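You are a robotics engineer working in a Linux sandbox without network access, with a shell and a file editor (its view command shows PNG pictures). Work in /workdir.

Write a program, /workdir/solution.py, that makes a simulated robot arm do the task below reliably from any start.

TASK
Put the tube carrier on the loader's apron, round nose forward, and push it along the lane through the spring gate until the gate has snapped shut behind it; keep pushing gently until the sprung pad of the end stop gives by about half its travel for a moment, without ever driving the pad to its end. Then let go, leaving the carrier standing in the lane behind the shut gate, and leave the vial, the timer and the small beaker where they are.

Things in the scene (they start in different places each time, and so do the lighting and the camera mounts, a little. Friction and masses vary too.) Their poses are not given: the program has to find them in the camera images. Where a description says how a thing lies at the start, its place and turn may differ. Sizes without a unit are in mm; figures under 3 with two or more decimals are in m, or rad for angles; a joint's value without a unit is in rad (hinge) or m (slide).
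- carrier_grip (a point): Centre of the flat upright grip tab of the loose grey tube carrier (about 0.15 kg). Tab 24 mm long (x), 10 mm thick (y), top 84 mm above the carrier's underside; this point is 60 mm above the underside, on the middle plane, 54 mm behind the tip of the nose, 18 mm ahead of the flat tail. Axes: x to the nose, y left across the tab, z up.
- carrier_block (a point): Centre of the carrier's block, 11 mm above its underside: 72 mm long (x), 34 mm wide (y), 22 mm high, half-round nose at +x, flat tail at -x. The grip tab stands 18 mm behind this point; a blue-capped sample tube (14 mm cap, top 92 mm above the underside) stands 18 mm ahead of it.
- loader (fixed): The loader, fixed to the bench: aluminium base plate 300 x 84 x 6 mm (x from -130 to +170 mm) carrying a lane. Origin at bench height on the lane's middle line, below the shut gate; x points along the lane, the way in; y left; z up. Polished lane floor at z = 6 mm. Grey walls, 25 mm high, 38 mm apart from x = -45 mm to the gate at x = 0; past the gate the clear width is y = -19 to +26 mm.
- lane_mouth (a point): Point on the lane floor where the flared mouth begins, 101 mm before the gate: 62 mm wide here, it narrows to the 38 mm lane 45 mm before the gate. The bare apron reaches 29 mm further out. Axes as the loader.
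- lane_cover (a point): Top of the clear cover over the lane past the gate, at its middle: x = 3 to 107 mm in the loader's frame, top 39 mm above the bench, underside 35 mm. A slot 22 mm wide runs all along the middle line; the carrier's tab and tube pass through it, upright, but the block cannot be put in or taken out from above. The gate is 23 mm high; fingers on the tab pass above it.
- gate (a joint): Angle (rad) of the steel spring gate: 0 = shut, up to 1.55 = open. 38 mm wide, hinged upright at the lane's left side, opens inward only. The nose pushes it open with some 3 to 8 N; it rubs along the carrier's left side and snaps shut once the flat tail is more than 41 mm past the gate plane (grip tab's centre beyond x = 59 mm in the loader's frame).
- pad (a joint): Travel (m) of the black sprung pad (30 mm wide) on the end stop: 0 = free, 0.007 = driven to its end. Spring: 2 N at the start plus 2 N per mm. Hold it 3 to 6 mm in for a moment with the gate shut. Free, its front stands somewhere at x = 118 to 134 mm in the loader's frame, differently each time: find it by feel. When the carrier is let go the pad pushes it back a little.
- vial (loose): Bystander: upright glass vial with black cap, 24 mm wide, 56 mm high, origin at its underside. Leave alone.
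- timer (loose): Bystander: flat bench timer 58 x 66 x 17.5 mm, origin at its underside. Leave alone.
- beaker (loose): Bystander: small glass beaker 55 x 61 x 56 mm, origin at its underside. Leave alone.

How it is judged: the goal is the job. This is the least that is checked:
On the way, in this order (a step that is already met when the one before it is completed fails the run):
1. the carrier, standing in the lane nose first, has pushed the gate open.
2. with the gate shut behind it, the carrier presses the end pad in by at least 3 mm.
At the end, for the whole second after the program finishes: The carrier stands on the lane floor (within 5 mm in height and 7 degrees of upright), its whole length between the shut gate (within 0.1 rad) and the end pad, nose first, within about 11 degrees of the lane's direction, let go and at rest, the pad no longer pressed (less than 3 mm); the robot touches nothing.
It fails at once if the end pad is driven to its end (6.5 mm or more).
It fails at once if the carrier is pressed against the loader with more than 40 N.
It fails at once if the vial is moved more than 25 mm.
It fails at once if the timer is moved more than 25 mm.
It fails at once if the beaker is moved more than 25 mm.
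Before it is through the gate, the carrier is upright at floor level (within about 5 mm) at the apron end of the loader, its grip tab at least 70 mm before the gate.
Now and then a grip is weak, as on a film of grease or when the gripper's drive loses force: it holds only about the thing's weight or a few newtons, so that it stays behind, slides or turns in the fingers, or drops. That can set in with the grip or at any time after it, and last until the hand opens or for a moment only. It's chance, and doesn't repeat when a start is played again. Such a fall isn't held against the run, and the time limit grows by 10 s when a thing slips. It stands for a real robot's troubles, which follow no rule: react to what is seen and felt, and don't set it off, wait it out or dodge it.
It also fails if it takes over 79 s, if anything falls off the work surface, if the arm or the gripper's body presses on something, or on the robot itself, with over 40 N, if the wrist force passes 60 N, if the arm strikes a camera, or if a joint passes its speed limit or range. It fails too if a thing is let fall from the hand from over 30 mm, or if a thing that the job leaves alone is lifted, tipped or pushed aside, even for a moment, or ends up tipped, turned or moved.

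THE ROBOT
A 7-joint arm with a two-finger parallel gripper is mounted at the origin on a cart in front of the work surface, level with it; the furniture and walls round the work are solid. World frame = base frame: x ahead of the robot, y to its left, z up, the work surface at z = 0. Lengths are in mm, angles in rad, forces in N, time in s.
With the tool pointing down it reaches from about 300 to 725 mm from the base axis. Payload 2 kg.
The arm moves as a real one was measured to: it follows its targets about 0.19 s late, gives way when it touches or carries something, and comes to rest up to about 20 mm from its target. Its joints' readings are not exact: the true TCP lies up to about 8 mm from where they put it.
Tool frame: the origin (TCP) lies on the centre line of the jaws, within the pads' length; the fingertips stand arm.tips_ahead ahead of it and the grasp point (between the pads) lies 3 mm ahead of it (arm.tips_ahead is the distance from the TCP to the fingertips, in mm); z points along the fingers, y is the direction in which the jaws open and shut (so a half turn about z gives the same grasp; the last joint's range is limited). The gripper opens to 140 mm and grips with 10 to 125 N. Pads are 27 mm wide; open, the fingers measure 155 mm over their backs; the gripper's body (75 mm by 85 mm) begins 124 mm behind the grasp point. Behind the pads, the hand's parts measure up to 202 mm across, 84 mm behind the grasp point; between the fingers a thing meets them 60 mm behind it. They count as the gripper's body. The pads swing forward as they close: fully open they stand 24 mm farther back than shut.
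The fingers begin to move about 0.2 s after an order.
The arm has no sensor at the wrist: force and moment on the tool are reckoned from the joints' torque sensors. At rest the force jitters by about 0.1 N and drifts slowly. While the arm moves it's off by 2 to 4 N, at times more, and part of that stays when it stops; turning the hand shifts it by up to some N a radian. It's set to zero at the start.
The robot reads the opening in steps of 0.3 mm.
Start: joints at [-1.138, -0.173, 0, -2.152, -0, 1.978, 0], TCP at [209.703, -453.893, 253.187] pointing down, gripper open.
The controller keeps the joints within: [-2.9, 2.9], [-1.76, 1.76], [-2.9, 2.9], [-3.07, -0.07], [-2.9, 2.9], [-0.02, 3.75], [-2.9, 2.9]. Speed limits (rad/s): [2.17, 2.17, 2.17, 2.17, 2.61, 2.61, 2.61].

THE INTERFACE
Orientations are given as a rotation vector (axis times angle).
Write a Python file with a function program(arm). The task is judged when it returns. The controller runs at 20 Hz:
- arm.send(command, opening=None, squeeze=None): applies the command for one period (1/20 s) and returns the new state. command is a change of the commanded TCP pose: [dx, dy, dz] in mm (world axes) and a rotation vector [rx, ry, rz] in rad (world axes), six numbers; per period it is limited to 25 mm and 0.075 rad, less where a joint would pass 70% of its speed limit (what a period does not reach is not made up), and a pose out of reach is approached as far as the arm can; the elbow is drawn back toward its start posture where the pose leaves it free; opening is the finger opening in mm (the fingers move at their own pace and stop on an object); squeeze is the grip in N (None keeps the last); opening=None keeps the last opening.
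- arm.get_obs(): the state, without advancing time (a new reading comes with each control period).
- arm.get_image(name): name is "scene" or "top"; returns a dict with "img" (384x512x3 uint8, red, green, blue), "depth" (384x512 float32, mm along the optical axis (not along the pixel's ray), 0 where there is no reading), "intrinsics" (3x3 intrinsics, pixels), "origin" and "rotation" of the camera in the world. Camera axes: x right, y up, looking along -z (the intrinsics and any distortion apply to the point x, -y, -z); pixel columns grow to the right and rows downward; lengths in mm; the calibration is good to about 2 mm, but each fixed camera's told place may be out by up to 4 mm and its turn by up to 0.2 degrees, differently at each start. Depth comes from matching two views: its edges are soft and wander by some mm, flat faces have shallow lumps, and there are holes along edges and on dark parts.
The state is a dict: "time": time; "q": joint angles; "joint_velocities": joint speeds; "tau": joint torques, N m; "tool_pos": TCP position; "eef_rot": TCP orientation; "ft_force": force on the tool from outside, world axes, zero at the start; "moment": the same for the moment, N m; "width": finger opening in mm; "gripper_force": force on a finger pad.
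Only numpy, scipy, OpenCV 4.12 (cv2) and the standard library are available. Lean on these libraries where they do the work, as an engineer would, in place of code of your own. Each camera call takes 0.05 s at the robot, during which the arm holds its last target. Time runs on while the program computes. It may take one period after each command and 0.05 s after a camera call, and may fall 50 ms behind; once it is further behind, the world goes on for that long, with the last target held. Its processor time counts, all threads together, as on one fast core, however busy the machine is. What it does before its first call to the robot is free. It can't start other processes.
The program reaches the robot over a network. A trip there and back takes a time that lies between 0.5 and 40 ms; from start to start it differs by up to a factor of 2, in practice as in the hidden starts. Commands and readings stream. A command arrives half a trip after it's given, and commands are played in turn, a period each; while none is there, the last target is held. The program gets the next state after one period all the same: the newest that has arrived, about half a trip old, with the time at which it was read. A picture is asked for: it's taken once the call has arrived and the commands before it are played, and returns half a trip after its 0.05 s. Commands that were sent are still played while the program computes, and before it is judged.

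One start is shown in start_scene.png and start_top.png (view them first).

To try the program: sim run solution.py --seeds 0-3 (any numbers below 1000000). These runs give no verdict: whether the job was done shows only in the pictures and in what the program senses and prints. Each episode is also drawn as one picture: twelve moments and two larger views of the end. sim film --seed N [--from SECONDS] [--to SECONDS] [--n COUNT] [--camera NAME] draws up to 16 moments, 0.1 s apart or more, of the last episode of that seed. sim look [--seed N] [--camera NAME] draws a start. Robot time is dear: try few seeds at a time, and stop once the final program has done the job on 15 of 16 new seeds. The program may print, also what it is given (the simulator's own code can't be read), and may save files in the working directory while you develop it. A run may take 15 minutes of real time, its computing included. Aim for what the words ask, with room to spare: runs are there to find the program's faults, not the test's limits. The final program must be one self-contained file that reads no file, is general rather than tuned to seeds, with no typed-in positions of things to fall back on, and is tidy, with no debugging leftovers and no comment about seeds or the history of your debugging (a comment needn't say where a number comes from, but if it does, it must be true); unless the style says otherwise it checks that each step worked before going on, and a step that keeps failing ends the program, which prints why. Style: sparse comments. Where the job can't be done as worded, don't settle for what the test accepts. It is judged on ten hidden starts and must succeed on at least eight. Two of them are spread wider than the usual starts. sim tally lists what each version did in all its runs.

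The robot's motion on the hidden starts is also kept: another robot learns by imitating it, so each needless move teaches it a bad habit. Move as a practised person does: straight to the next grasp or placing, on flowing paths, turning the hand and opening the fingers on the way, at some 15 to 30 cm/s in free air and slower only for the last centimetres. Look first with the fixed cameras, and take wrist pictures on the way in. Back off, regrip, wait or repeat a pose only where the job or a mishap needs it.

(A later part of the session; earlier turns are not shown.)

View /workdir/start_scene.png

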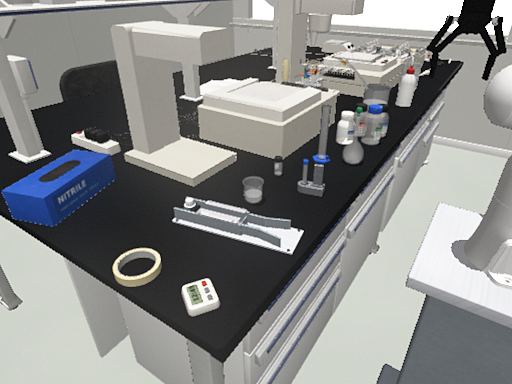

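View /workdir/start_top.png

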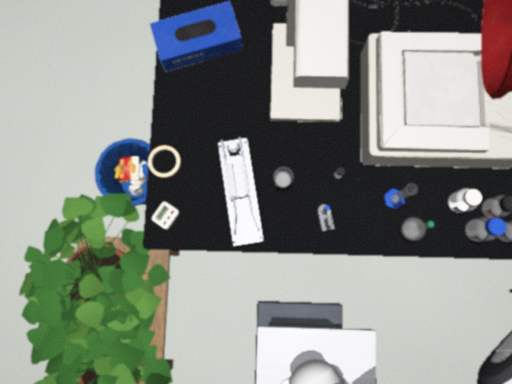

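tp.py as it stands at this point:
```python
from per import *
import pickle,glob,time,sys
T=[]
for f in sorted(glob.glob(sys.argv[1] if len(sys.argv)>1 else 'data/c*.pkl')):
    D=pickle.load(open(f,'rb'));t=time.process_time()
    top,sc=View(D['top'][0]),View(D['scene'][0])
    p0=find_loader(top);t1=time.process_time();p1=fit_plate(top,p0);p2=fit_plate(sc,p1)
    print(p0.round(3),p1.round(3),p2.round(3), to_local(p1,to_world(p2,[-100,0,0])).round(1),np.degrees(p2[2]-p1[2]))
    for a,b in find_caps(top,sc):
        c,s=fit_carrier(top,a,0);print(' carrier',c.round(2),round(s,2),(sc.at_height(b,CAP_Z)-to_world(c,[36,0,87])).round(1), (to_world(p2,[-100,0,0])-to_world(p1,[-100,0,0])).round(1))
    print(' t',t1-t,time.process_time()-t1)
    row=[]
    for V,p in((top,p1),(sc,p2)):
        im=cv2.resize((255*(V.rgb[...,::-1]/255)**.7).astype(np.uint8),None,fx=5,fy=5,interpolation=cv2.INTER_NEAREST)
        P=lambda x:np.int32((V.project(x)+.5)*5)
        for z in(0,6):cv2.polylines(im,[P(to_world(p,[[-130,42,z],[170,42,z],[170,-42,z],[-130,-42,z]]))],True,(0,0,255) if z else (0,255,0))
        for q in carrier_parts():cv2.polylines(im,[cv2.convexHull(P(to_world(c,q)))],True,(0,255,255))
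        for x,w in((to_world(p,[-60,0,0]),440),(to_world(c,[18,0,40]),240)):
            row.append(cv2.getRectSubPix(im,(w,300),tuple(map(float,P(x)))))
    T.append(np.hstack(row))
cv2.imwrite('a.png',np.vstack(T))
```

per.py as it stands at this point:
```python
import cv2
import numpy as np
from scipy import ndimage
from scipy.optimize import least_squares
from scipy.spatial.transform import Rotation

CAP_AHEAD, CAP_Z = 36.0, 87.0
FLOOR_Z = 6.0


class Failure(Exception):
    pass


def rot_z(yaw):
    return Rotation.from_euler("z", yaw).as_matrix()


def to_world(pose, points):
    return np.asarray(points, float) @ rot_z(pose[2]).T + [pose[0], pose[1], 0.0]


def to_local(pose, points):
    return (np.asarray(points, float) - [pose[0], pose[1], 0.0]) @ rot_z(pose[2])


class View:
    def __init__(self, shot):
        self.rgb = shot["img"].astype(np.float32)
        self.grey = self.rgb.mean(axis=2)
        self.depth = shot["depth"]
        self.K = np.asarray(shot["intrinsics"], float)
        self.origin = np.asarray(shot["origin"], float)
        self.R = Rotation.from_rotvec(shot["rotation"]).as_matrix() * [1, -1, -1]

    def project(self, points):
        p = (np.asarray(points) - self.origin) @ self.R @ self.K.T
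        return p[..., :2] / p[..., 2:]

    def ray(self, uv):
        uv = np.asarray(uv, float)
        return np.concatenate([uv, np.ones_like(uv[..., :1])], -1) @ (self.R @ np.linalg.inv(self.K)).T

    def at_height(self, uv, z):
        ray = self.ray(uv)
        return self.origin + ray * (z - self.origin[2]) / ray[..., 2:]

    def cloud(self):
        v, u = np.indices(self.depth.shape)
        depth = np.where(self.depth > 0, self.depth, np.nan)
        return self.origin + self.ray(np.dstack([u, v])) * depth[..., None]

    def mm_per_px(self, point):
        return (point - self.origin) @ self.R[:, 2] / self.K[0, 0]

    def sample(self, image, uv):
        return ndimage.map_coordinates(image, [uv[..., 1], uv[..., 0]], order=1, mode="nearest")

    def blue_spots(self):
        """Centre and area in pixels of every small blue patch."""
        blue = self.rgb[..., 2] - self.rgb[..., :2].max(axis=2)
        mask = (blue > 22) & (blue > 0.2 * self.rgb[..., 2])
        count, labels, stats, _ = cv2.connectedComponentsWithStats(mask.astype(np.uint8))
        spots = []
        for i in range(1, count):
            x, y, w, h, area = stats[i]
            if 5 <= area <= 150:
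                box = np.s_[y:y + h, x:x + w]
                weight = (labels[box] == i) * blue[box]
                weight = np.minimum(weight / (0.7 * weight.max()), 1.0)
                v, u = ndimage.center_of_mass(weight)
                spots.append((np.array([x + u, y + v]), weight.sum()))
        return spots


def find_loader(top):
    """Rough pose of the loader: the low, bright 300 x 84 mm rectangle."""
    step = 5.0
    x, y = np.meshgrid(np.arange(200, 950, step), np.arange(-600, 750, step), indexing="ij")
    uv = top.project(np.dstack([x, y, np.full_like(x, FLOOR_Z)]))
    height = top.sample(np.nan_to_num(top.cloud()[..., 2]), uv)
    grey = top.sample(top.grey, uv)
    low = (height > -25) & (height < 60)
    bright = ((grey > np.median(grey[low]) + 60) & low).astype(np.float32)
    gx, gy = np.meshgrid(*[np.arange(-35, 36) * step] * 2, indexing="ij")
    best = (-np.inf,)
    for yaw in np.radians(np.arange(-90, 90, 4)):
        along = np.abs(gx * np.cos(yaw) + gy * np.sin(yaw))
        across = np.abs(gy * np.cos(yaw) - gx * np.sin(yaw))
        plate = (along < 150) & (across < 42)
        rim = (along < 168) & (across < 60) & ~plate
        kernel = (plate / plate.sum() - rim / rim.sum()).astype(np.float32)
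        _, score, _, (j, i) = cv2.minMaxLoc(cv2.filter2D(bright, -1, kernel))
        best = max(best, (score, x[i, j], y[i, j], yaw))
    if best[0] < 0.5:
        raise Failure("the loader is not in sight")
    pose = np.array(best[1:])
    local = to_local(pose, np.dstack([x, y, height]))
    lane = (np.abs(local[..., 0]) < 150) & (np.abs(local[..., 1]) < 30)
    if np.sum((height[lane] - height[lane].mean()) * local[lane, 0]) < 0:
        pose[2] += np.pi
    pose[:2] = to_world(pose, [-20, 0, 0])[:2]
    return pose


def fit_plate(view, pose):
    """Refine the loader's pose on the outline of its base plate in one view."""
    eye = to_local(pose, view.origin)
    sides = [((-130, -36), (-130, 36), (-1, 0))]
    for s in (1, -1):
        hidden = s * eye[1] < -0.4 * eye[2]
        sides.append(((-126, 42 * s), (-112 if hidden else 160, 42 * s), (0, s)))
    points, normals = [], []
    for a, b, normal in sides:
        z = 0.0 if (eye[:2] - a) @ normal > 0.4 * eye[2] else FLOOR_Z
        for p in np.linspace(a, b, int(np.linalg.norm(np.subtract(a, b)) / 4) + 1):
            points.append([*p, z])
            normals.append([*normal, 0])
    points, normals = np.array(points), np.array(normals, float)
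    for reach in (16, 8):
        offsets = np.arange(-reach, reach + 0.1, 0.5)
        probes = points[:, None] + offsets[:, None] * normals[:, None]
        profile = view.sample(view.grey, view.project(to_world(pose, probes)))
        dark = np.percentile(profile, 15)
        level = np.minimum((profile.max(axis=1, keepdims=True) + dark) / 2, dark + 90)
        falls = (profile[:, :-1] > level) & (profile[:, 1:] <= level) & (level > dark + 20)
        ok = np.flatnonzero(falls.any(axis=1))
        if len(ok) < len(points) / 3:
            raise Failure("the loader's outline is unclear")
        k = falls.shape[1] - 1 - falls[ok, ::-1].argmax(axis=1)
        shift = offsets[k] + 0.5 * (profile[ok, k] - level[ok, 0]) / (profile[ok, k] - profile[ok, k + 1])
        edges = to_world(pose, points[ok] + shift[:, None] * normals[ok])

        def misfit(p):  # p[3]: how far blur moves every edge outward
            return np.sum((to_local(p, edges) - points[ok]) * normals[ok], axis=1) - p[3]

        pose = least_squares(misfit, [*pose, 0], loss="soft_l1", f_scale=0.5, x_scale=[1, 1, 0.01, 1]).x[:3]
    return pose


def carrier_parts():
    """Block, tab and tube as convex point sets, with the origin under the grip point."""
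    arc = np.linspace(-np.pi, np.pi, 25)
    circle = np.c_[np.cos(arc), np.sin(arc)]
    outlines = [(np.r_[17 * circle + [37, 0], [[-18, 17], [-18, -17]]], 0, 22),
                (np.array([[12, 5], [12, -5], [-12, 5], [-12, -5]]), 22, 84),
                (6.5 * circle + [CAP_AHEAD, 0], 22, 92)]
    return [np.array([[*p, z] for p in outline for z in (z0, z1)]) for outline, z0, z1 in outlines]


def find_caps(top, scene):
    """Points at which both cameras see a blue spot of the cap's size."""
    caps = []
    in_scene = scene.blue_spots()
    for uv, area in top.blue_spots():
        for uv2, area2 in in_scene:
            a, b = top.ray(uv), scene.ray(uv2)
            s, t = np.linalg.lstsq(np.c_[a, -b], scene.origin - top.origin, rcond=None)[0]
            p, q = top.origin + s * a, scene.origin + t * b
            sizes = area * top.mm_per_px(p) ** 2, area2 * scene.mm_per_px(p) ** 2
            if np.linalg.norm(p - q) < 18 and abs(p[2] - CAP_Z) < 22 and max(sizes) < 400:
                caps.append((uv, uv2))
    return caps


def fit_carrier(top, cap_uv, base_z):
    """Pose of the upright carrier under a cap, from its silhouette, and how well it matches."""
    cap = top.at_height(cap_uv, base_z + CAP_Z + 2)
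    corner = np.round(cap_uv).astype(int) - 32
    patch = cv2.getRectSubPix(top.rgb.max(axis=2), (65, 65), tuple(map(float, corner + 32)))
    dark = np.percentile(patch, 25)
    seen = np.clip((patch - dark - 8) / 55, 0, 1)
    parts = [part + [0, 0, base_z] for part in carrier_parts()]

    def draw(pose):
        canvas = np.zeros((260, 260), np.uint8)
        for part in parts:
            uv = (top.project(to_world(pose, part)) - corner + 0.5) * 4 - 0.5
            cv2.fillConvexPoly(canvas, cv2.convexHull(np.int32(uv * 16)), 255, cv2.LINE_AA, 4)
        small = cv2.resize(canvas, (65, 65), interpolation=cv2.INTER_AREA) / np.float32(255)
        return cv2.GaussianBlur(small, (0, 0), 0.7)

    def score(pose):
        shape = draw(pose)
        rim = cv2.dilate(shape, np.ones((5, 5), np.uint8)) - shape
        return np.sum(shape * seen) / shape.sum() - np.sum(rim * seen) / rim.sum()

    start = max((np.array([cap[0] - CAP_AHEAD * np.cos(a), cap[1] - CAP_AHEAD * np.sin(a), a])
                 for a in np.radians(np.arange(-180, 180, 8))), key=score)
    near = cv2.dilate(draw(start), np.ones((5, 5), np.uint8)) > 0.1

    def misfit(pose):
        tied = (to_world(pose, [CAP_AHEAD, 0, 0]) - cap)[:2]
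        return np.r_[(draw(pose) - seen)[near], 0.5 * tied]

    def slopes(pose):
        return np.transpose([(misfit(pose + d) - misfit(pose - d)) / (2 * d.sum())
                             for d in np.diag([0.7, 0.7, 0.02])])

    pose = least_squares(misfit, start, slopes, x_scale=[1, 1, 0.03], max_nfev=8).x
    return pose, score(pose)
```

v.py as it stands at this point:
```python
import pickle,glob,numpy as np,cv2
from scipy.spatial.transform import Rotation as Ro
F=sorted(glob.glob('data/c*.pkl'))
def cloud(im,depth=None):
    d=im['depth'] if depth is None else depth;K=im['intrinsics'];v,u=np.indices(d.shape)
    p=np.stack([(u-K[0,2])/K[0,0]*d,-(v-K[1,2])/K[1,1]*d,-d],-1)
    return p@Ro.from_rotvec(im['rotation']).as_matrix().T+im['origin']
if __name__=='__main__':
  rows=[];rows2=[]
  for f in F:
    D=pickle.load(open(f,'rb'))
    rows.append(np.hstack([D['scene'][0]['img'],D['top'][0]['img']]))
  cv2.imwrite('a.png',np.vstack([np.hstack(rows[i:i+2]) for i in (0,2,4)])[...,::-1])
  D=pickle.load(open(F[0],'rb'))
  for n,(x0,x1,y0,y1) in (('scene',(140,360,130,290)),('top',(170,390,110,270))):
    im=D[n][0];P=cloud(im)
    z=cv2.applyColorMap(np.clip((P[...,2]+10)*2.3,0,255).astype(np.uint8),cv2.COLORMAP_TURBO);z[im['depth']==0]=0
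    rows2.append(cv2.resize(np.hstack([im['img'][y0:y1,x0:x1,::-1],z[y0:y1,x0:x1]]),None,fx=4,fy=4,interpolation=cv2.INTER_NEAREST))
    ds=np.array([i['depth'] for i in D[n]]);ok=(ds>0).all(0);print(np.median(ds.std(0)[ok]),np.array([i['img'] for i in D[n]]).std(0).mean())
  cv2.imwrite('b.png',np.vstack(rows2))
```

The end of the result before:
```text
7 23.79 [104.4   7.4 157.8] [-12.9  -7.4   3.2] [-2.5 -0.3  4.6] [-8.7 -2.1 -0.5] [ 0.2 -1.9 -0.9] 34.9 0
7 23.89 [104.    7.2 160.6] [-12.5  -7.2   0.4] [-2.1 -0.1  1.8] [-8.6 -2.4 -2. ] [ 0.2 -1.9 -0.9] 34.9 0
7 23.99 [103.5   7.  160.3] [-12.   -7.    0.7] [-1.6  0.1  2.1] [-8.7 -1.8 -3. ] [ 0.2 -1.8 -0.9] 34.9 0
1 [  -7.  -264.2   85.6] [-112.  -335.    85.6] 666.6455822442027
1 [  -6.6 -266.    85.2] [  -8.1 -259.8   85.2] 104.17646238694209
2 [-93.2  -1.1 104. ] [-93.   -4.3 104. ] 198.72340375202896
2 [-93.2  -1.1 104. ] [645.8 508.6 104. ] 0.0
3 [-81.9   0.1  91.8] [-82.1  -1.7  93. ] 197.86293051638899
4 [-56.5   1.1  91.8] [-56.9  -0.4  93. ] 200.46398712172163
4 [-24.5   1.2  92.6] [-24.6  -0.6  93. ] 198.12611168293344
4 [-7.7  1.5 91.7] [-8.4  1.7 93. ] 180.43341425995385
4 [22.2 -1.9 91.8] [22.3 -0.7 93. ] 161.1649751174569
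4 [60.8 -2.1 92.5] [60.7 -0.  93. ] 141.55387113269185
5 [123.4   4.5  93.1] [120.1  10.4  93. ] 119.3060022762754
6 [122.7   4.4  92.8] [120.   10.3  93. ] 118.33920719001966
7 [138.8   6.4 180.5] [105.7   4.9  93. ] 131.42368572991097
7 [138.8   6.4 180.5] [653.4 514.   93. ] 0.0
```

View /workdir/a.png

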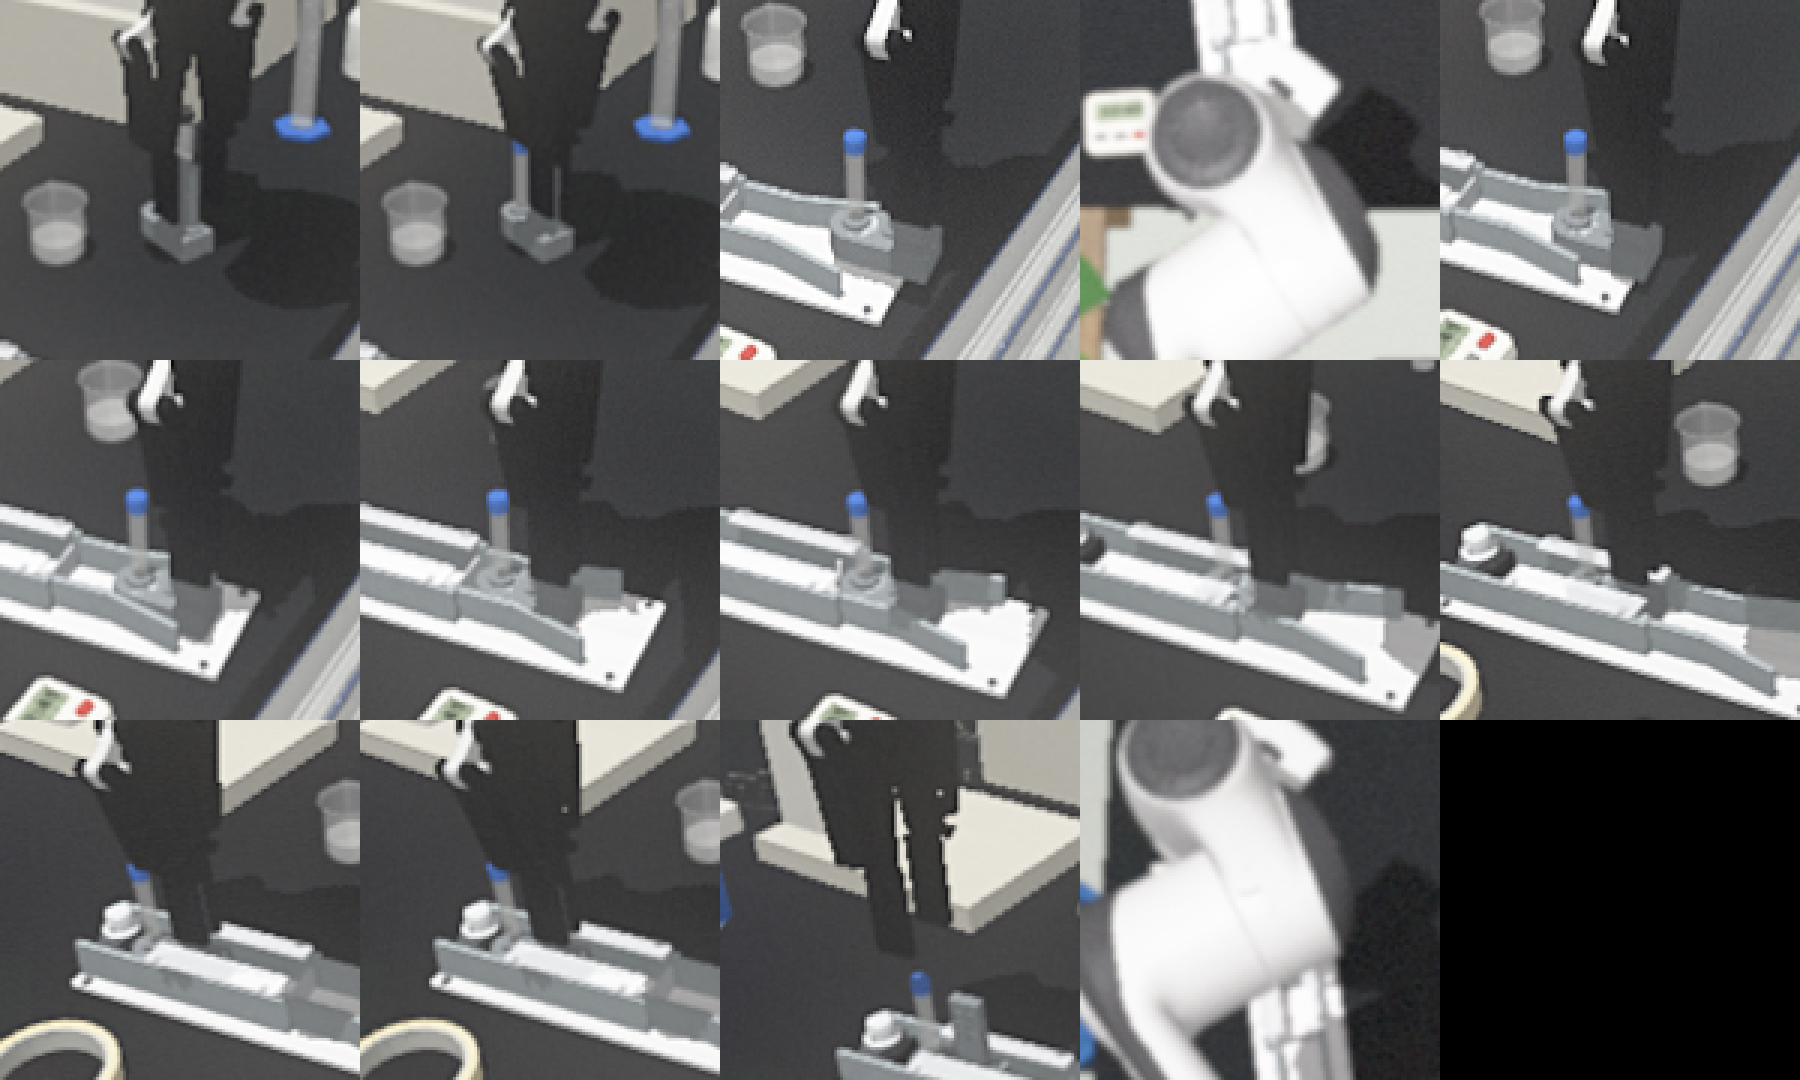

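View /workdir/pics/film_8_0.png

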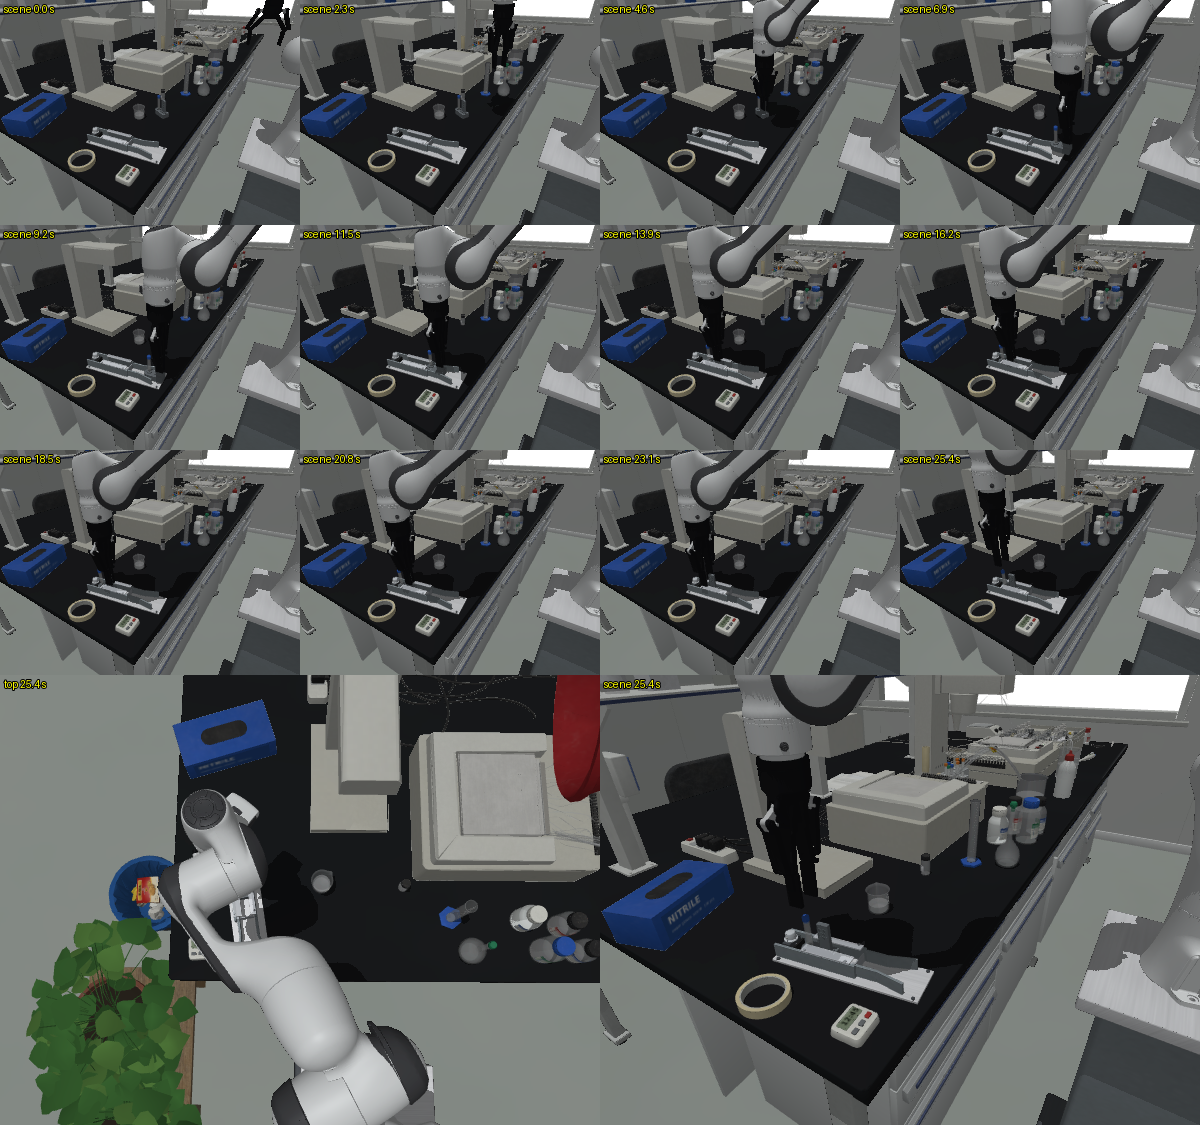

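```bash
cd /workdir; cat > solution.py <<'E'
"""Load the tube carrier: set it on the apron, push it through the gate, press the end pad, let go.

Units are mm, rad, N and s. A pose is (x, y, z, yaw). The carrier's origin is on its underside,
below the grip tab, and the hand is steered by the pose of the carrier it holds or would hold.
"""
from collections import deque

import cv2
import numpy as np
from scipy import ndimage
from scipy.optimize import least_squares
from scipy.spatial.transform import Rotation

DT = 0.05
LAG_STEPS = 4

CAP = np.array([36.0, 0.0, 87.0])
NOSE = np.array([54.0, 0.0, 11.0])
GRIP = np.array([-4.0, 0.0, 69.0])
LEAN = 0.26  # the hand leans back so that the fingers do not hide the cap
OPENING, SQUEEZE = 40.0, 80.0

FLOOR_Z, WALL_Z = 6.0, 31.0
APRON_X, GATE_SHUT_X, PAD_LAST_X = -113.0, 59.0, 80.0  # places of the tab along the lane
PAD_PRELOAD, PAD_RATE, PAD_DEPTH = 2.0, 2.0, 4.1

ATTEMPTS = 5


class Failure(Exception):
    """The job cannot go on."""


class Mishap(Exception):
    """The carrier has to be gripped anew."""


def rot_z(yaw):
    c, s = np.cos(yaw), np.sin(yaw)
    return np.array([[c, -s, 0], [s, c, 0], [0, 0, 1]])


def to_world(pose, points):
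    return np.asarray(points, float) @ rot_z(pose[3]).T + pose[:3]


def to_local(pose, points):
    return (np.asarray(points, float) - pose[:3]) @ rot_z(pose[3])


def moved(pose, x=0.0, y=0.0, z=0.0):
    return np.r_[to_world(pose, [x, y, z]), pose[3]]


def planar(p, z=0.0):
    return np.array([p[0], p[1], z, p[2]])


# ---------------------------------------------------------------- seeing

class View:
    def __init__(self, shot):
        self.rgb = shot["img"]
        self.depth = shot["depth"]
        self.K = np.asarray(shot["intrinsics"], float)
        self.origin = np.asarray(shot["origin"], float)
        self.R = Rotation.from_rotvec(shot["rotation"]).as_matrix() * [1, -1, -1]

    def project(self, points):
        p = (np.asarray(points) - self.origin) @ self.R @ self.K.T
        return p[..., :2] / p[..., 2:]

    def ray(self, uv):
        uv = np.asarray(uv, float)
        return np.concatenate([uv, np.ones_like(uv[..., :1])], -1) @ (self.R @ np.linalg.inv(self.K)).T

    def at_height(self, uv, z):
        ray = self.ray(uv)
        return self.origin + ray * (z - self.origin[2]) / ray[..., 2:]

    def cloud(self):
        v, u = np.indices(self.depth.shape)
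        depth = np.where(self.depth > 0, self.depth, np.nan)
        return self.origin + self.ray(np.dstack([u, v])) * depth[..., None]

    def mm_per_px(self, point):
        return (point - self.origin) @ self.R[:, 2] / self.K[0, 0]

    def sample(self, image, points):
        uv = self.project(points)
        return ndimage.map_coordinates(image, [uv[..., 1], uv[..., 0]], order=1, mode="nearest")

    def blue_spots(self):
        """Centre and area in pixels of every small blue patch."""
        r, g, b = cv2.split(self.rgb)
        blue = cv2.subtract(b, cv2.max(r, g))
        mask = (blue > 22) & (blue > b // 5)
        count, labels, stats, _ = cv2.connectedComponentsWithStats(mask.astype(np.uint8))
        spots = []
        for i in range(1, count):
            x, y, w, h, area = stats[i]
            if 5 <= area <= 150:
                box = np.s_[y:y + h, x:x + w]
                weight = (labels[box] == i) * blue[box]
                weight = np.minimum(weight / (0.7 * weight.max()), 1.0)
                v, u = ndimage.center_of_mass(weight)
                spots.append((np.array([x + u, y + v]), weight.sum()))
        return spots

    def cap_near(self, point, reach):
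        """Pixel of the cap-sized blue patch that looks nearest to a point, or None."""
        scale, expected = self.mm_per_px(point), self.project(point)
        near = [uv for uv, area in self.blue_spots()
                if 60 < area * scale ** 2 < 300 and np.linalg.norm(uv - expected) * scale < reach]
        return min(near, key=lambda uv: np.linalg.norm(uv - expected), default=None)


def find_loader(top, cloud):
    """Rough pose of the loader: the low, bright 300 x 84 mm rectangle."""
    step = 6.0
    x, y = np.meshgrid(np.arange(200, 900, step), np.arange(-600, 750, step), indexing="ij")
    grid = np.dstack([x, y, np.full_like(x, FLOOR_Z)])
    height = top.sample(np.nan_to_num(cloud[..., 2]), grid)
    grey = top.sample(top.rgb.mean(axis=2), grid)
    low = (height > -25) & (height < 60)
    bright = ((grey > np.median(grey[low]) + 60) & low).astype(np.float32)
    gx, gy = np.meshgrid(*[np.arange(-30, 31) * step] * 2, indexing="ij")
    best = (-np.inf,)
    for yaw in np.radians(np.arange(-90, 90, 5)):
        along = np.abs(gx * np.cos(yaw) + gy * np.sin(yaw))
        across = np.abs(gy * np.cos(yaw) - gx * np.sin(yaw))
        plate = (along < 150) & (across < 42)
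        rim = (along < 168) & (across < 60) & ~plate
        kernel = (plate / plate.sum() - rim / rim.sum()).astype(np.float32)
        _, score, _, (j, i) = cv2.minMaxLoc(cv2.filter2D(bright, -1, kernel))
        best = max(best, (score, x[i, j], y[i, j], yaw))
    if best[0] < 0.45:
        raise Failure("the loader is not in sight")
    pose = planar(best[1:])
    local = to_local(pose, grid)
    lane = (np.abs(local[..., 0]) < 150) & (np.abs(local[..., 1]) < 30)
    if np.sum((height[lane] - height[lane].mean()) * local[lane, 0]) < 0:  # the covered end is higher
        pose[3] -= np.copysign(np.pi, pose[3])
    return moved(pose, x=-20)


def fit_plate(view, pose):
    """The loader's pose refined on the outline of its base plate in one view, or None."""
    eye = to_local(pose, view.origin)
    sides = [((-130, -36), (-130, 36), (-1, 0))]
    for s in (1, -1):
        behind_walls = s * eye[1] < -0.4 * eye[2]
        sides.append(((-126, 42 * s), (-112 if behind_walls else 160, 42 * s), (0, s)))
    points, normals = [], []
    for a, b, normal in sides:
        z = 0.0 if (eye[:2] - a) @ normal > 0.4 * eye[2] else FLOOR_Z
        for p in np.linspace(a, b, int(np.linalg.norm(np.subtract(a, b)) / 4) + 1):
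            points.append([*p, z])
            normals.append([*normal, 0])
    points, normals = np.array(points), np.array(normals, float)
    grey = view.rgb.mean(axis=2)
    for reach in (18, 8):
        offsets = np.arange(-reach, reach + 0.1, 0.5)
        profile = view.sample(grey, to_world(pose, points[:, None] + offsets[:, None] * normals[:, None]))
        dark = np.percentile(profile, 15)
        level = np.minimum((profile.max(axis=1, keepdims=True) + dark) / 2, dark + 90)
        falls = (profile[:, :-1] > level) & (profile[:, 1:] <= level) & (level > dark + 20)
        ok = np.flatnonzero(falls.any(axis=1))
        if len(ok) < len(points) / 3:
            return None
        k = falls.shape[1] - 1 - falls[ok, ::-1].argmax(axis=1)
        shift = offsets[k] + 0.5 * (profile[ok, k] - level[ok, 0]) / (profile[ok, k] - profile[ok, k + 1])
        edges = to_world(pose, points[ok] + shift[:, None] * normals[ok])

        def misfit(p):  # p[3]: how far blur moves every edge outward
            gaps = np.sum((to_local(planar(p), edges) - points[ok]) * normals[ok], axis=1)
            return np.r_[gaps - p[3], 0.3 * p[3]]

        pose = planar(least_squares(misfit, [*pose[[0, 1, 3]], 0], loss="soft_l1", f_scale=0.5,
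                                    x_scale=[1, 1, 0.01, 1], ftol=1e-4).x)
    return pose


def carrier_parts():
    """Block, tab and tube as convex point sets."""
    arc = np.linspace(-np.pi, np.pi, 25)
    circle = np.c_[np.cos(arc), np.sin(arc)]
    outlines = [(np.r_[17 * circle + [37, 0], [[-18, 17], [-18, -17]]], 0, 22),
                (np.array([[12, 5], [12, -5], [-12, 5], [-12, -5]]), 22, 84),
                (6.5 * circle + CAP[:2], 22, 92)]
    return [np.array([[*p, z] for p in outline for z in (z0, z1)]) for outline, z0, z1 in outlines]


def under_cap(cap, z, yaw):
    return moved(np.array([cap[0], cap[1], z, yaw]), x=-CAP[0])


def fit_carrier(top, cap_uv):
    """Pose of a carrier standing on the bench under a cap, from its silhouette, and the match (0 to 1)."""
    cap = top.at_height(cap_uv, CAP[2] + 2)
    corner = np.round(cap_uv) - 32
    patch = cv2.getRectSubPix(top.rgb, (65, 65), tuple(corner + 32)).max(axis=2).astype(np.float32)
    seen = np.clip((patch - np.percentile(patch, 25) - 8) / 55, 0, 1)
    parts, spread = carrier_parts(), np.ones((5, 5), np.uint8)

    def draw(p):
        canvas = np.zeros((260, 260), np.uint8)
        for part in parts:
            uv = (top.project(to_world(planar(p), part)) - corner + 0.5) * 4 - 0.5
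            cv2.fillConvexPoly(canvas, cv2.convexHull(np.int32(uv * 16)), 255, cv2.LINE_AA, 4)
        small = cv2.resize(canvas, (65, 65), interpolation=cv2.INTER_AREA) / np.float32(255)
        return cv2.GaussianBlur(small, (0, 0), 0.7)

    def match(p):
        shape = draw(p)
        rim = cv2.dilate(shape, spread) - shape
        return np.sum(shape * seen) / shape.sum() - np.sum(rim * seen) / rim.sum()

    start = max((under_cap(cap, 0, yaw)[[0, 1, 3]] for yaw in np.radians(np.arange(-180, 180, 8))), key=match)
    near = cv2.dilate(draw(start), spread) > 0.1

    def misfit(p):
        return np.r_[(draw(p) - seen)[near], 0.5 * (to_world(planar(p), CAP) - cap)[:2]]

    def slopes(p):
        return np.transpose([(misfit(p + d) - misfit(p - d)) / (2 * d.sum()) for d in np.diag([0.7, 0.7, 0.02])])

    best = least_squares(misfit, start, slopes, x_scale=[1, 1, 0.03], max_nfev=8).x
    return planar(best), match(best)


def on_loader(loader, point, margin=0.0):
    local = to_local(loader, point)
    return (np.abs(local[..., 0] - 20) < 150 + margin) & (np.abs(local[..., 1]) < 42 + margin)


def find_carrier(top, cloud, scene, loader):
    """Pose of the upright carrier as the top camera sees it, or None."""
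    found = []
    tall = cloud[cloud[..., 2] > 45]
    for uv, area in top.blue_spots():
        cap = top.at_height(uv, CAP[2] + 2)
        if not 90 < area * top.mm_per_px(cap) ** 2 < 400:
            continue
        if on_loader(loader, cap):  # no silhouette against the bright plate: the walls set the yaw
            pose, match = under_cap(top.at_height(uv, FLOOR_Z + CAP[2] + 2), FLOOR_Z, loader[3]), 0.5
            if scene.cap_near(to_world(pose, CAP), 14) is None:
                continue
        else:
            pose, match = fit_carrier(top, uv)
        tab_stands = np.sum(np.linalg.norm(tall - to_world(pose, [0, 0, 70]), axis=1) < 28) >= 3
        if match > 0.35 and tab_stands:
            found.append((match, pose))
    return max(found, key=lambda f: f[0])[1] if found else None


# ---------------------------------------------------------------- moving

def path(corners, radii, speed, last_speed=None, end_speed=0.0, accel=650.0):
    """Poses, one per period, along a polyline with rounded corners; last_speed caps its last 30 mm."""
    corners = np.array(corners, float)
    t = np.linspace(0, 1, 30)[:, None]
    points = [corners[:1]]
    for before, corner, after, radius in zip(corners, corners[1:], corners[2:], radii):
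        a, b = (corner + (p - corner) * min(0.7, radius / max(np.linalg.norm((p - corner)[:3]), 1e-6))
                for p in (before, after))
        points.append((1 - t) ** 2 * a + 2 * t * (1 - t) * corner + t ** 2 * b)
    points = np.concatenate(points + [corners[-1:]])
    metric = np.array([1, 1, 1, 150])  # a radian of yaw counts as 150 mm
    run = np.r_[0, np.cumsum(np.linalg.norm(np.diff(points, axis=0) * metric, axis=1) + 1e-6)]
    s, ds = np.linspace(0, run[-1], int(run[-1] / 2) + 5, retstep=True)
    dense = np.column_stack([np.interp(s, run, column) for column in points.T])
    bend = np.linalg.norm(np.gradient(np.gradient(dense[:, :3], ds, axis=0), ds, axis=0), axis=1)
    v = np.minimum(speed, np.sqrt(accel / (bend + 1e-9)))
    v[s > s[-1] - 30] = np.minimum(v[s > s[-1] - 30], last_speed or speed)
    v[0], v[-1] = 0.0, end_speed
    v = np.sqrt(np.min(v ** 2 + 2 * accel * np.abs(s[:, None] - s), axis=1))
    times = np.r_[0, np.cumsum(2 * ds / (v[1:] + v[:-1]))]
    ticks = np.linspace(0, times[-1], int(np.ceil(times[-1] / DT)) + 1)[1:]
    return np.column_stack([np.interp(ticks, times, column) for column in dense.T])


def tool_rotation(yaw, lean):
    return Rotation.from_euler("xyz", [np.pi, -lean, yaw])


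class Hand:
    """Streams poses to the arm and trims away its sag and friction offsets."""

    def __init__(self, arm):
        self.arm = arm
        self.state = arm.get_obs()
        self.sent = self.state["tool_pos"].copy(), Rotation.from_rotvec(self.state["eef_rot"])
        self.grip, self.lean = GRIP.copy(), 0.0
        self.goal = moved(np.r_[self.sent[0], self.sent[1].as_euler("xyz")[2]], *-GRIP)
        self.trim = np.zeros(6)
        self.aims = deque([self.sent] * (LAG_STEPS + 1), LAG_STEPS + 1)
        self.opening = None

    def step(self, goal=None, trim_position=True, trim_rotation=True):
        if goal is not None:
            self.goal = np.array(goal, float)
        self.lean = min(LEAN, self.lean + 0.008)
        aim = to_world(self.goal, self.grip), tool_rotation(self.goal[3], self.lean)
        self.aims.append(aim)
        due = self.aims[0]
        gain = 0.15 / (1 + (np.linalg.norm(aim[0] - due[0]) / 25) ** 2)
        if trim_position:
            self.trim[:3] += gain * (due[0] - self.state["tool_pos"])
        if trim_rotation:
            self.trim[3:] += gain * (due[1] * Rotation.from_rotvec(self.state["eef_rot"]).inv()).as_rotvec()
        limit = np.array([22, 22, 14, 0.1, 0.1, 0.1])
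        self.trim = np.clip(self.trim, -limit, limit)
        shift = aim[0] + self.trim[:3] - self.sent[0]
        turn = (Rotation.from_rotvec(self.trim[3:]) * aim[1] * self.sent[1].inv()).as_rotvec()
        shift *= 24 / max(24, np.linalg.norm(shift))
        turn *= 0.07 / max(0.07, np.linalg.norm(turn))
        self.sent = self.sent[0] + shift, Rotation.from_rotvec(turn) * self.sent[1]
        self.state = self.arm.send(np.r_[shift, turn], opening=self.opening, squeeze=SQUEEZE)

    def follow(self, poses, **trims):
        for pose in poses:
            self.step(pose, **trims)

    def wait(self, seconds, until=lambda: False, **trims):
        for _ in range(round(seconds / DT)):
            if until():
                return True
            self.step(**trims)
        return until()

    def look(self, camera):
        view = View(self.arm.get_image(camera))
        self.state = self.arm.get_obs()
        return view

    def point(self, local=(0, 0, 0)):
        """Where the joint readings put a point of the held carrier."""
        turn = Rotation.from_rotvec(self.state["eef_rot"]) * tool_rotation(0, self.lean).inv()
        return self.state["tool_pos"] + turn.apply(np.subtract(local, self.grip))

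    def off_goal(self):
        return np.linalg.norm(to_world(self.goal, self.grip) - self.state["tool_pos"])

    def empty(self):
        return self.state["width"] < 4


# ---------------------------------------------------------------- the job

class Job:
    def __init__(self, arm):
        self.hand = Hand(arm)
        top, scene = self.hand.look("top"), self.hand.look("scene")
        cloud = top.cloud()
        self.loader_top = fit_plate(top, find_loader(top, cloud))
        if self.loader_top is None:
            raise Failure("the loader's outline is unclear")
        self.loader_scene = fit_plate(scene, self.loader_top)
        if self.loader_scene is None or np.linalg.norm(self.loader_scene - self.loader_top) > 20:
            self.loader_scene = self.loader_top
        self.lane = (self.loader_top + self.loader_scene) / 2  # as the arm's readings place it
        self.lookout = self.hand.goal.copy()
        self.carrier = self.locate(top, cloud, scene)  # where it last stood free
        clutter = cloud[(cloud[..., 2] > 18) & (cloud[..., 2] < 200)]
        own = to_local(self.carrier, clutter)
        own = (np.abs(own[:, 0] - 18) < 56) & (np.abs(own[:, 1]) < 36)
        self.clutter = clutter[~own & ~on_loader(self.loader_top, clutter, 12)]
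        self.cap_offset = None

    def locate(self, top, cloud, scene):
        carrier = find_carrier(top, cloud, scene, self.loader_top)
        if carrier is None:
            raise Failure("no upright carrier is in sight")
        carrier[:2] += (self.lane - self.loader_top)[:2]
        return carrier

    def along_lane(self):
        return to_local(self.lane, self.hand.point(NOSE))[0] - NOSE[0]

    def lane_pose(self, x, z):
        return moved(self.lane, x=x, z=z)

    def see_cap(self):
        """The held carrier's cap as seen at its expected height, where it is expected, and the view."""
        before = self.hand.point(CAP)
        scene = self.hand.look("scene")
        expected = before + 0.3 * (self.hand.point(CAP) - before)
        uv = scene.cap_near(expected, 14 if self.cap_offset is None else 40)
        return None if uv is None else scene.at_height(uv, expected[2]), expected, scene

    def feel_grip(self):
        if self.hand.empty():
            raise Mishap("the carrier left the fingers")
        if self.hand.state["gripper_force"] < SQUEEZE / 3:
            raise Mishap("the grip lost its force")

    def watch_grip(self, tolerance):
        """Check that the cap has kept its place in the hand; returns where it is seen and expected."""
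        seen, expected, scene = self.see_cap()
        if seen is not None and self.cap_offset is not None:
            drift = scene.project(seen) - scene.project(expected + self.cap_offset)
            drift = np.linalg.norm(drift) * scene.mm_per_px(expected)
            if drift > tolerance:
                raise Mishap(f"the carrier shifted {drift:.0f} mm in the fingers")
        return seen, expected

    def reach(self):
        hand, target = self.hand, self.carrier
        hand.opening, hand.grip = OPENING, GRIP.copy()
        distance = np.linalg.norm((target - hand.goal)[:2])
        above = np.r_[target[:2], max(hand.goal[2] - 10, target[2] + 60), target[3]]
        if distance < 25 and hand.goal[2] < target[2] + 35:
            hand.follow(path([hand.goal, target], [], 80))
        else:
            hand.follow(path([hand.goal, above, target], [max(15, above[2] - target[2] - 60)], 290, 110))
        hand.wait(1.0, lambda: hand.off_goal() < 4)
        if hand.off_goal() > 8:
            raise Mishap("the hand did not get to the tab")

    def grasp(self):
        hand = self.hand
        hand.opening = 0.0
        hand.wait(1.2, lambda: hand.state["gripper_force"] > 0.8 * SQUEEZE or hand.empty())
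        hand.step(trim_position=False)
        if hand.state["width"] > 11:
            self.carrier = moved(self.carrier, x=-7)
            self.cap_offset = None
            raise Mishap("the fingers caught the tube")
        self.feel_grip()
        held = to_local(self.carrier, hand.state["tool_pos"])
        hand.goal = moved(hand.goal, *(hand.grip - [held[0], 0, held[2]]))
        hand.grip = np.array([held[0], 0, held[2]])
        self.cap_offset = None
        seen, expected, _ = self.see_cap()
        self.cap_offset = None if seen is None else seen - expected

    def carry_path(self, start, end, height):
        corners = [start, np.r_[start[:2], height, start[3]], np.r_[end[:2], height, end[3]], end]
        return path(corners, [max(24, height - 50), height - end[2] + 10], 260, end_speed=50)

    def carry(self):
        hand = self.hand
        start, end = hand.goal, self.lane_pose(APRON_X - 3, WALL_Z + 8)
        poses = self.carry_path(start, end, WALL_Z + 26)
        tops = []
        for pose in poses[::2]:
            local = to_local(pose, self.clutter)
            tops.extend(self.clutter[(np.abs(local[:, 0] - 18) < 54) & (np.abs(local[:, 1]) < 35), 2])
        if len(tops) > 5:
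            poses = self.carry_path(start, end, max(60, max(tops)) + 35)
        lift_checked = False
        for pose in poses:
            if not lift_checked and hand.point()[2] > start[2] + 10:
                lift_checked = True
                self.watch_grip(7)
            else:
                hand.step(pose)
            self.feel_grip()

    def set_down(self):
        """Lower the carrier between the flared walls, centred by a look at its cap."""
        hand = self.hand
        x, z, looked = APRON_X - 3, hand.goal[2], False
        for _ in range(70):
            at = to_local(self.lane, hand.point([25, 0, 0]))
            if not looked and at[2] < WALL_Z + 16:
                looked = True
                self.align_lane(*self.watch_grip(7))
            if z == FLOOR_Z - 1 and at[2] < FLOOR_Z + 2:
                return
            pace = np.clip((9 - abs(at[1])) / 4, 0, 1) if at[2] > WALL_Z - 6 else 1.0
            z = max(FLOOR_Z - 1, z - pace * DT * np.clip(6 * (z - FLOOR_Z), 25, 65))
            x = min(APRON_X, x + 0.3)
            hand.step(hand.goal + [0.4, 0.4, 1, 1] * (self.lane_pose(x, z) - hand.goal))
            self.feel_grip()
            if z == FLOOR_Z - 1 and hand.trim[2] < -13:
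                break
        raise Mishap("the carrier did not come down on the apron")

    def align_lane(self, seen, expected):
        """Shift the lane so that the cap is expected in it where the scene camera sees it."""
        if seen is not None:
            self.lane = moved(self.lane, *(to_local(self.lane, expected) - to_local(self.loader_scene, seen)))
            self.cap_offset = seen - expected

    def push(self):
        """Push through the gate and press the pad; returns the goal and trim at the first touch.

        The arm is much softer than the pad, so the nose slows sharply where it touches. The pad's
        travel is the nose's advance from there, kept close to what the force says.
        """
        hand = self.hand
        forward = rot_z(self.lane[3])[:, 0]
        x = to_local(self.lane, hand.goal[:3])[0]
        places, forces, free_forces = deque(maxlen=3), deque(maxlen=4), deque(maxlen=12)
        touch, speed, depth = None, 0.0, 0.0
        for tick in range(400):
            here = self.along_lane()
            places.append((hand.state["time"], here))
            forces.append(-hand.state["ft_force"] @ forward)
            if tick == 0:
                idle = forces[0]
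            if np.mean(forces) - idle > 22 or x - here > 70:
                raise Mishap("the carrier is stuck in the lane")
            if here > PAD_LAST_X + 14:
                raise Mishap("the fingers slid on past the pad")
            if here > 35 and tick > 3:
                pace = (here - places[0][1]) / max(places[-1][0] - places[0][0], DT)
                load = np.mean(forces) - np.median(free_forces or forces)
                if touch is None or here < GATE_SHUT_X - 2 or pace > 16 or (pace > 9 and load < 4):
                    touch, depth = (here, hand.goal.copy(), hand.trim.copy()), 0.0
                    free_forces.append(forces[-1])
                else:
                    by_force = (load - PAD_PRELOAD) / PAD_RATE
                    depth = np.clip(here - touch[0], by_force - 1.0, by_force + 0.8)
                    if depth > PAD_DEPTH - 0.3:
                        return touch[1:]
            wanted = np.interp(here, [20, 48], [75, 20]) if depth < 2.8 else 11
            speed = min(wanted, speed + 12)
            x += speed * DT
            if tick % 10 == 9 and depth < 2:
                self.watch_grip(6)
            else:
                hand.step(hand.goal + [1, 1, 0.3, 1] * (self.lane_pose(x, FLOOR_Z - 2.5) - hand.goal),
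                          trim_position=False)
            self.feel_grip()
        raise Mishap("the pad was not reached")

    def press(self):
        hand = self.hand
        goal, trim = self.push()
        hand.wait(0.3, trim_position=False)
        self.watch_grip(6)
        pressed = hand.goal, hand.trim
        for share in (1 - np.cos(np.linspace(0, np.pi, 13)[1:])) / 2:  # ease off so the pad does not fling it
            hand.trim = pressed[1] + share * (trim - pressed[1])
            hand.step(pressed[0] + share * (moved(goal, x=-8) - pressed[0]), trim_position=False, trim_rotation=False)

    def let_go(self, opening):
        hand = self.hand
        hand.opening = opening
        if not hand.wait(1.0, lambda: hand.state["width"] > opening - 8, trim_position=False):
            raise Failure("the fingers do not open")

    def withdraw(self):
        hand = self.hand
        self.let_go(30)
        hand.follow(path([hand.goal, moved(hand.goal, x=-10, z=85)], [], 200), trim_position=False)
        hand.wait(0.2, trim_position=False)
        scene = hand.look("scene")
        uv = scene.cap_near(to_world(self.loader_scene, CAP + [60, 0, FLOOR_Z]), 45)
        if uv is None:
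            raise Failure("the carrier is not seen standing behind the gate")
        x, y, _ = to_local(self.loader_scene, scene.at_height(uv, FLOOR_Z + CAP[2])) - CAP
        if not (18 < x < PAD_LAST_X + 6 and abs(y) < 16):
            raise Failure(f"the carrier ended out of place, its tab at x = {x:.0f}, y = {y:.0f} mm")
        print(f"done: the carrier stands behind the gate, its tab at x = {x:.0f} mm")

    def recover(self):
        """Put the carrier down if it is still held, open the hand and find the carrier again."""
        hand = self.hand
        here = np.r_[hand.point(), hand.goal[3]]
        at = to_local(self.lane, here[:3])
        rest = None
        if hand.empty() or hand.opening > 0:
            if np.linalg.norm((here - self.carrier)[:2]) < 20:
                rest = self.carrier
        elif on_loader(self.lane, here[:3]) and at[2] < FLOOR_Z + 12:
            rest = self.lane_pose(at[0] - 8, FLOOR_Z)
            hand.follow(path([hand.goal, rest], [], 120), trim_position=False)
        else:
            rest = min(self.carrier, self.lane_pose(APRON_X, FLOOR_Z), key=lambda p: np.linalg.norm((p - here)[:2]))
            self.lower_onto(rest)
        self.let_go(OPENING if hand.empty() else 26)
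        if rest is not None and self.sight_carrier(rest):
            return
        up = np.r_[hand.goal[:2], self.lookout[2], hand.goal[3]]
        aside = up + np.array([0.6, 0.6, 0, 0.3]) * (self.lookout - up)
        hand.opening = OPENING
        hand.follow(path([hand.goal, up, aside], [60], 290))
        hand.wait(0.2)
        top, scene = hand.look("top"), hand.look("scene")
        self.carrier = self.locate(top, top.cloud(), scene)

    def lower_onto(self, rest):
        """Lower a carrier that may hang crooked until it is felt to land."""
        hand = self.hand
        over = np.r_[rest[:2], max(hand.goal[2], rest[2] + 25), rest[3]]
        hand.follow(path([hand.goal, over], [], 200))
        hand.wait(0.5, lambda: hand.off_goal() < 5)
        for pose in path([hand.goal, rest], [], 100, 50):
            hand.step(pose, trim_position=False)
            if hand.empty() or hand.point()[2] - pose[2] > 26:
                break
        hand.wait(0.2, trim_position=False)

    def sight_carrier(self, rest):
        """Look past the open fingers for the carrier near a pose; true if it stands there."""
        self.hand.wait(0.15, trim_position=False)
        scene = self.hand.look("scene")
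        offset = np.r_[(self.loader_scene - self.lane)[:2], 0] if self.cap_offset is None else self.cap_offset
        uv = scene.cap_near(to_world(rest, CAP) + offset, 30)
        if uv is None:
            return False
        found = under_cap(scene.at_height(uv, rest[2] + CAP[2]) - offset, rest[2], rest[3])
        if abs(to_local(rest, found[:3])[1]) > 12:
            return False
        self.carrier = found
        return True

    def run(self):
        for _ in range(ATTEMPTS):
            try:
                self.reach()
                self.grasp()
                x, y, _ = to_local(self.lane, self.carrier[:3])
                if not (self.carrier[2] == FLOOR_Z and x > APRON_X - 15 and abs(y) < 12):
                    self.carry()
                    self.set_down()
                self.press()
                return self.withdraw()
            except Mishap as mishap:
                print(f"{self.hand.state['time']:.1f} s: {mishap}")
                self.recover()
        raise Failure(f"the carrier was not loaded in {ATTEMPTS} attempts")


def program(arm):
    try:
        Job(arm).run()
    except Failure as failure:
        print(f"stopped: {failure}")
E
cat > harness.py <<'E'

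# ---- development harness
import pickle,time,sys,traceback
_prog=program
FAULT=None
class Spy:
    def __init__(s,arm):s.arm=arm;s.L=[];s.I=[];s.t0=None;s.fn=0
    def ctx(s):
        f=sys._getframe(2);names=[];loc={};job=None
        while f:
            n=f.f_code.co_name
            if isinstance(f.f_locals.get('self'),Job):
                job=f.f_locals['self'];names.append(n)
                if n=='push':loc={k:f.f_locals.get(k) for k in('depth','load','pace','touch','by_force')}
            f=f.f_back
        return names,loc,job
    def get_obs(s):return s.arm.get_obs()
    def send(s,c,opening=None,squeeze=None):
        names,loc,job=s.ctx()
        if FAULT:opening=FAULT(s,names,job,opening)
        o=s.arm.send(c,opening=opening,squeeze=squeeze)
        if getattr(s,'mask',False):o=dict(o,gripper_force=80.)
        h=job.hand;old=h.state;h.state=o
        s.L.append(dict(o,ph=names,loc=loc,goal=h.goal.copy(),trim=h.trim.copy(),org=h.point(),nose=h.point(NOSE),lane=job.lane.copy(),sent=h.sent[0]));h.state=old
        return o
    def get_image(s,n):
        names,loc,job=s.ctx();b=job.hand.point(CAP);t=job.hand.state['time'];im=s.arm.get_image(n)
        old=job.hand.state;job.hand.state=s.arm.get_obs();a=job.hand.point(CAP);t2=job.hand.state['time'];job.hand.state=old
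        s.job=job;s.I.append(dict(n=n,ph=names,im=im,b=b,a=a,t=t,t2=t2,off=getattr(job,'cap_offset',None)));return im
def program(arm):
    s=Spy(arm)
    try:_prog(s)
    finally:
        name='/workdir/data/r%d.pkl'%int(time.time()*1000);j=s.job
        pickle.dump(dict(L=s.L,I=s.I,**{k:getattr(j,k,None) for k in('lane','loader_top','loader_scene','carrier')}),open(name,'wb'));print(name)
E
cat > an.py <<'E'
from solution import *
import pickle,sys
np.set_printoptions(precision=1,suppress=True,linewidth=220,threshold=100000)
def tilt(l,lane):return np.degrees((Rotation.from_euler('z',-lane[3])*Rotation.from_rotvec(l['eef_rot'])*tool_rotation(0,LEAN).inv()).as_rotvec())
def phase(p):return [n for n in p if n not in('run',)][::-1][0]+('.push' if 'push' in p else '')
T=[]
mode=sys.argv[1]
for f in sys.argv[2:]:
    D=pickle.load(open(f,'rb'));L=D['L'];lane=D['lane'];R=rot_z(lane[3])
    print(f,'lane',lane[:2],round(np.degrees(lane[3])),'corr',to_local((D['loader_top']+D['loader_scene'])/2,lane[:3])[:2],'carrier',D['carrier'][:2],round(np.degrees(D['carrier'][3])))
    if 'l' in mode:
      for l in L[::2]:
        c=l['loc'];print('%-10s %.2f'%(phase(l['ph']),l['time']),to_local(lane,l['org']),'%.1f'%(to_local(lane,l['nose'])[0]-54),(l['goal'][:3]-l['org'])@R,l['trim'][:3]@R,l['ft_force']@R,tilt(l,lane),'%.1f %.0f'%(l['width'],l['gripper_force']),*(['%.1f'%c[k] for k in('pace','load','depth') if c.get(k) is not None]))
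    P=[];
    for l in L:
        if not P or P[-1][0]!=phase(l['ph']):P.append((phase(l['ph']),round(l['time'],1)))
    print('  ',' '.join('%s@%s'%p for p in P),'end',round(L[-1]['time'],1))
    ks=[i for i in range(len(L)-1) if 'push' in L[i]['ph'] and phase(L[i+1]['ph'])=='press']
    for k in ks:
        tc=L[k]['loc']['touch'][0];xs=np.array([to_local(l['lane'],l['nose'])[0]-54 for l in L]);fs=np.array([-l['ft_force']@R[:,0] for l in L])
        free=[i for i in range(max(0,k-90),k) if max(tc-8,min(tc-3,60))<xs[i]<=tc]
        print('   touch %.1f  depth_pos %.2f  depth_force %.2f (free base, n=%d)  own load %.1f'%(tc,xs[k:k+10].max()-tc,(fs[k+3:k+8].mean()-fs[free].mean()-2)/2,len(free),L[k]['loc']['load']),'tilt',tilt(L[k+5],lane),'org',to_local(lane,L[k+5]['org']))
    dr=[]
    for I in D['I'][2:]:
        V=View(I['im']);e=I['b']+.3*(I['a']-I['b']);uv=V.cap_near(e,40);sc=V.mm_per_px(e)
        if I['ph'][0]=='see_cap':
            if uv is None:dr.append(I['ph'][-2][:2]+':None')
            else:
                d=(uv-V.project(e+(0 if I['off'] is None else I['off'])))*sc;ar=[a for u,a in V.blue_spots() if (u==uv).all()][0]*sc**2
                dr.append('%s:%.1f'%(I['ph'][-2][:2],np.linalg.norm(d)))
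                if 'l' in mode:print(I['ph'],round(I['t'],3),round(I['t2'],3),d,'motion',(V.project(I['a'])-V.project(I['b']))*sc,round(ar))
        T.append(cv2.resize(cv2.getRectSubPix((255*(V.rgb[...,::-1]/255)**.7).astype(np.uint8),(100,100),tuple(V.project(e-[0,0,30]))),None,fx=3,fy=3,interpolation=cv2.INTER_NEAREST))
    print('   drift',*dr)
if T:
  T=T[:36];T+=[T[0]*0]*(-len(T)%6);cv2.imwrite('a.png',np.vstack([np.hstack(T[i:i+6]) for i in range(0,len(T),6)]))
E
cat > tp.py <<'E'
from solution import *
import pickle,glob,time
for f in sorted(glob.glob('data/c*.pkl')):
    D=pickle.load(open(f,'rb'))
    class A:
        get_obs=lambda s:D['obs']
        get_image=lambda s,n:D[n][0]
    t=time.process_time();j=Job(A());print(j.loader_top.round(2),j.loader_scene.round(2),j.carrier.round(2),len(j.clutter),time.process_time()-t)
E
python3 tp.py && cat solution.py harness.py > dev.py && sim run dev.py --seeds 0 && python3 an.py l $(ls data/r*|tail -1)
```

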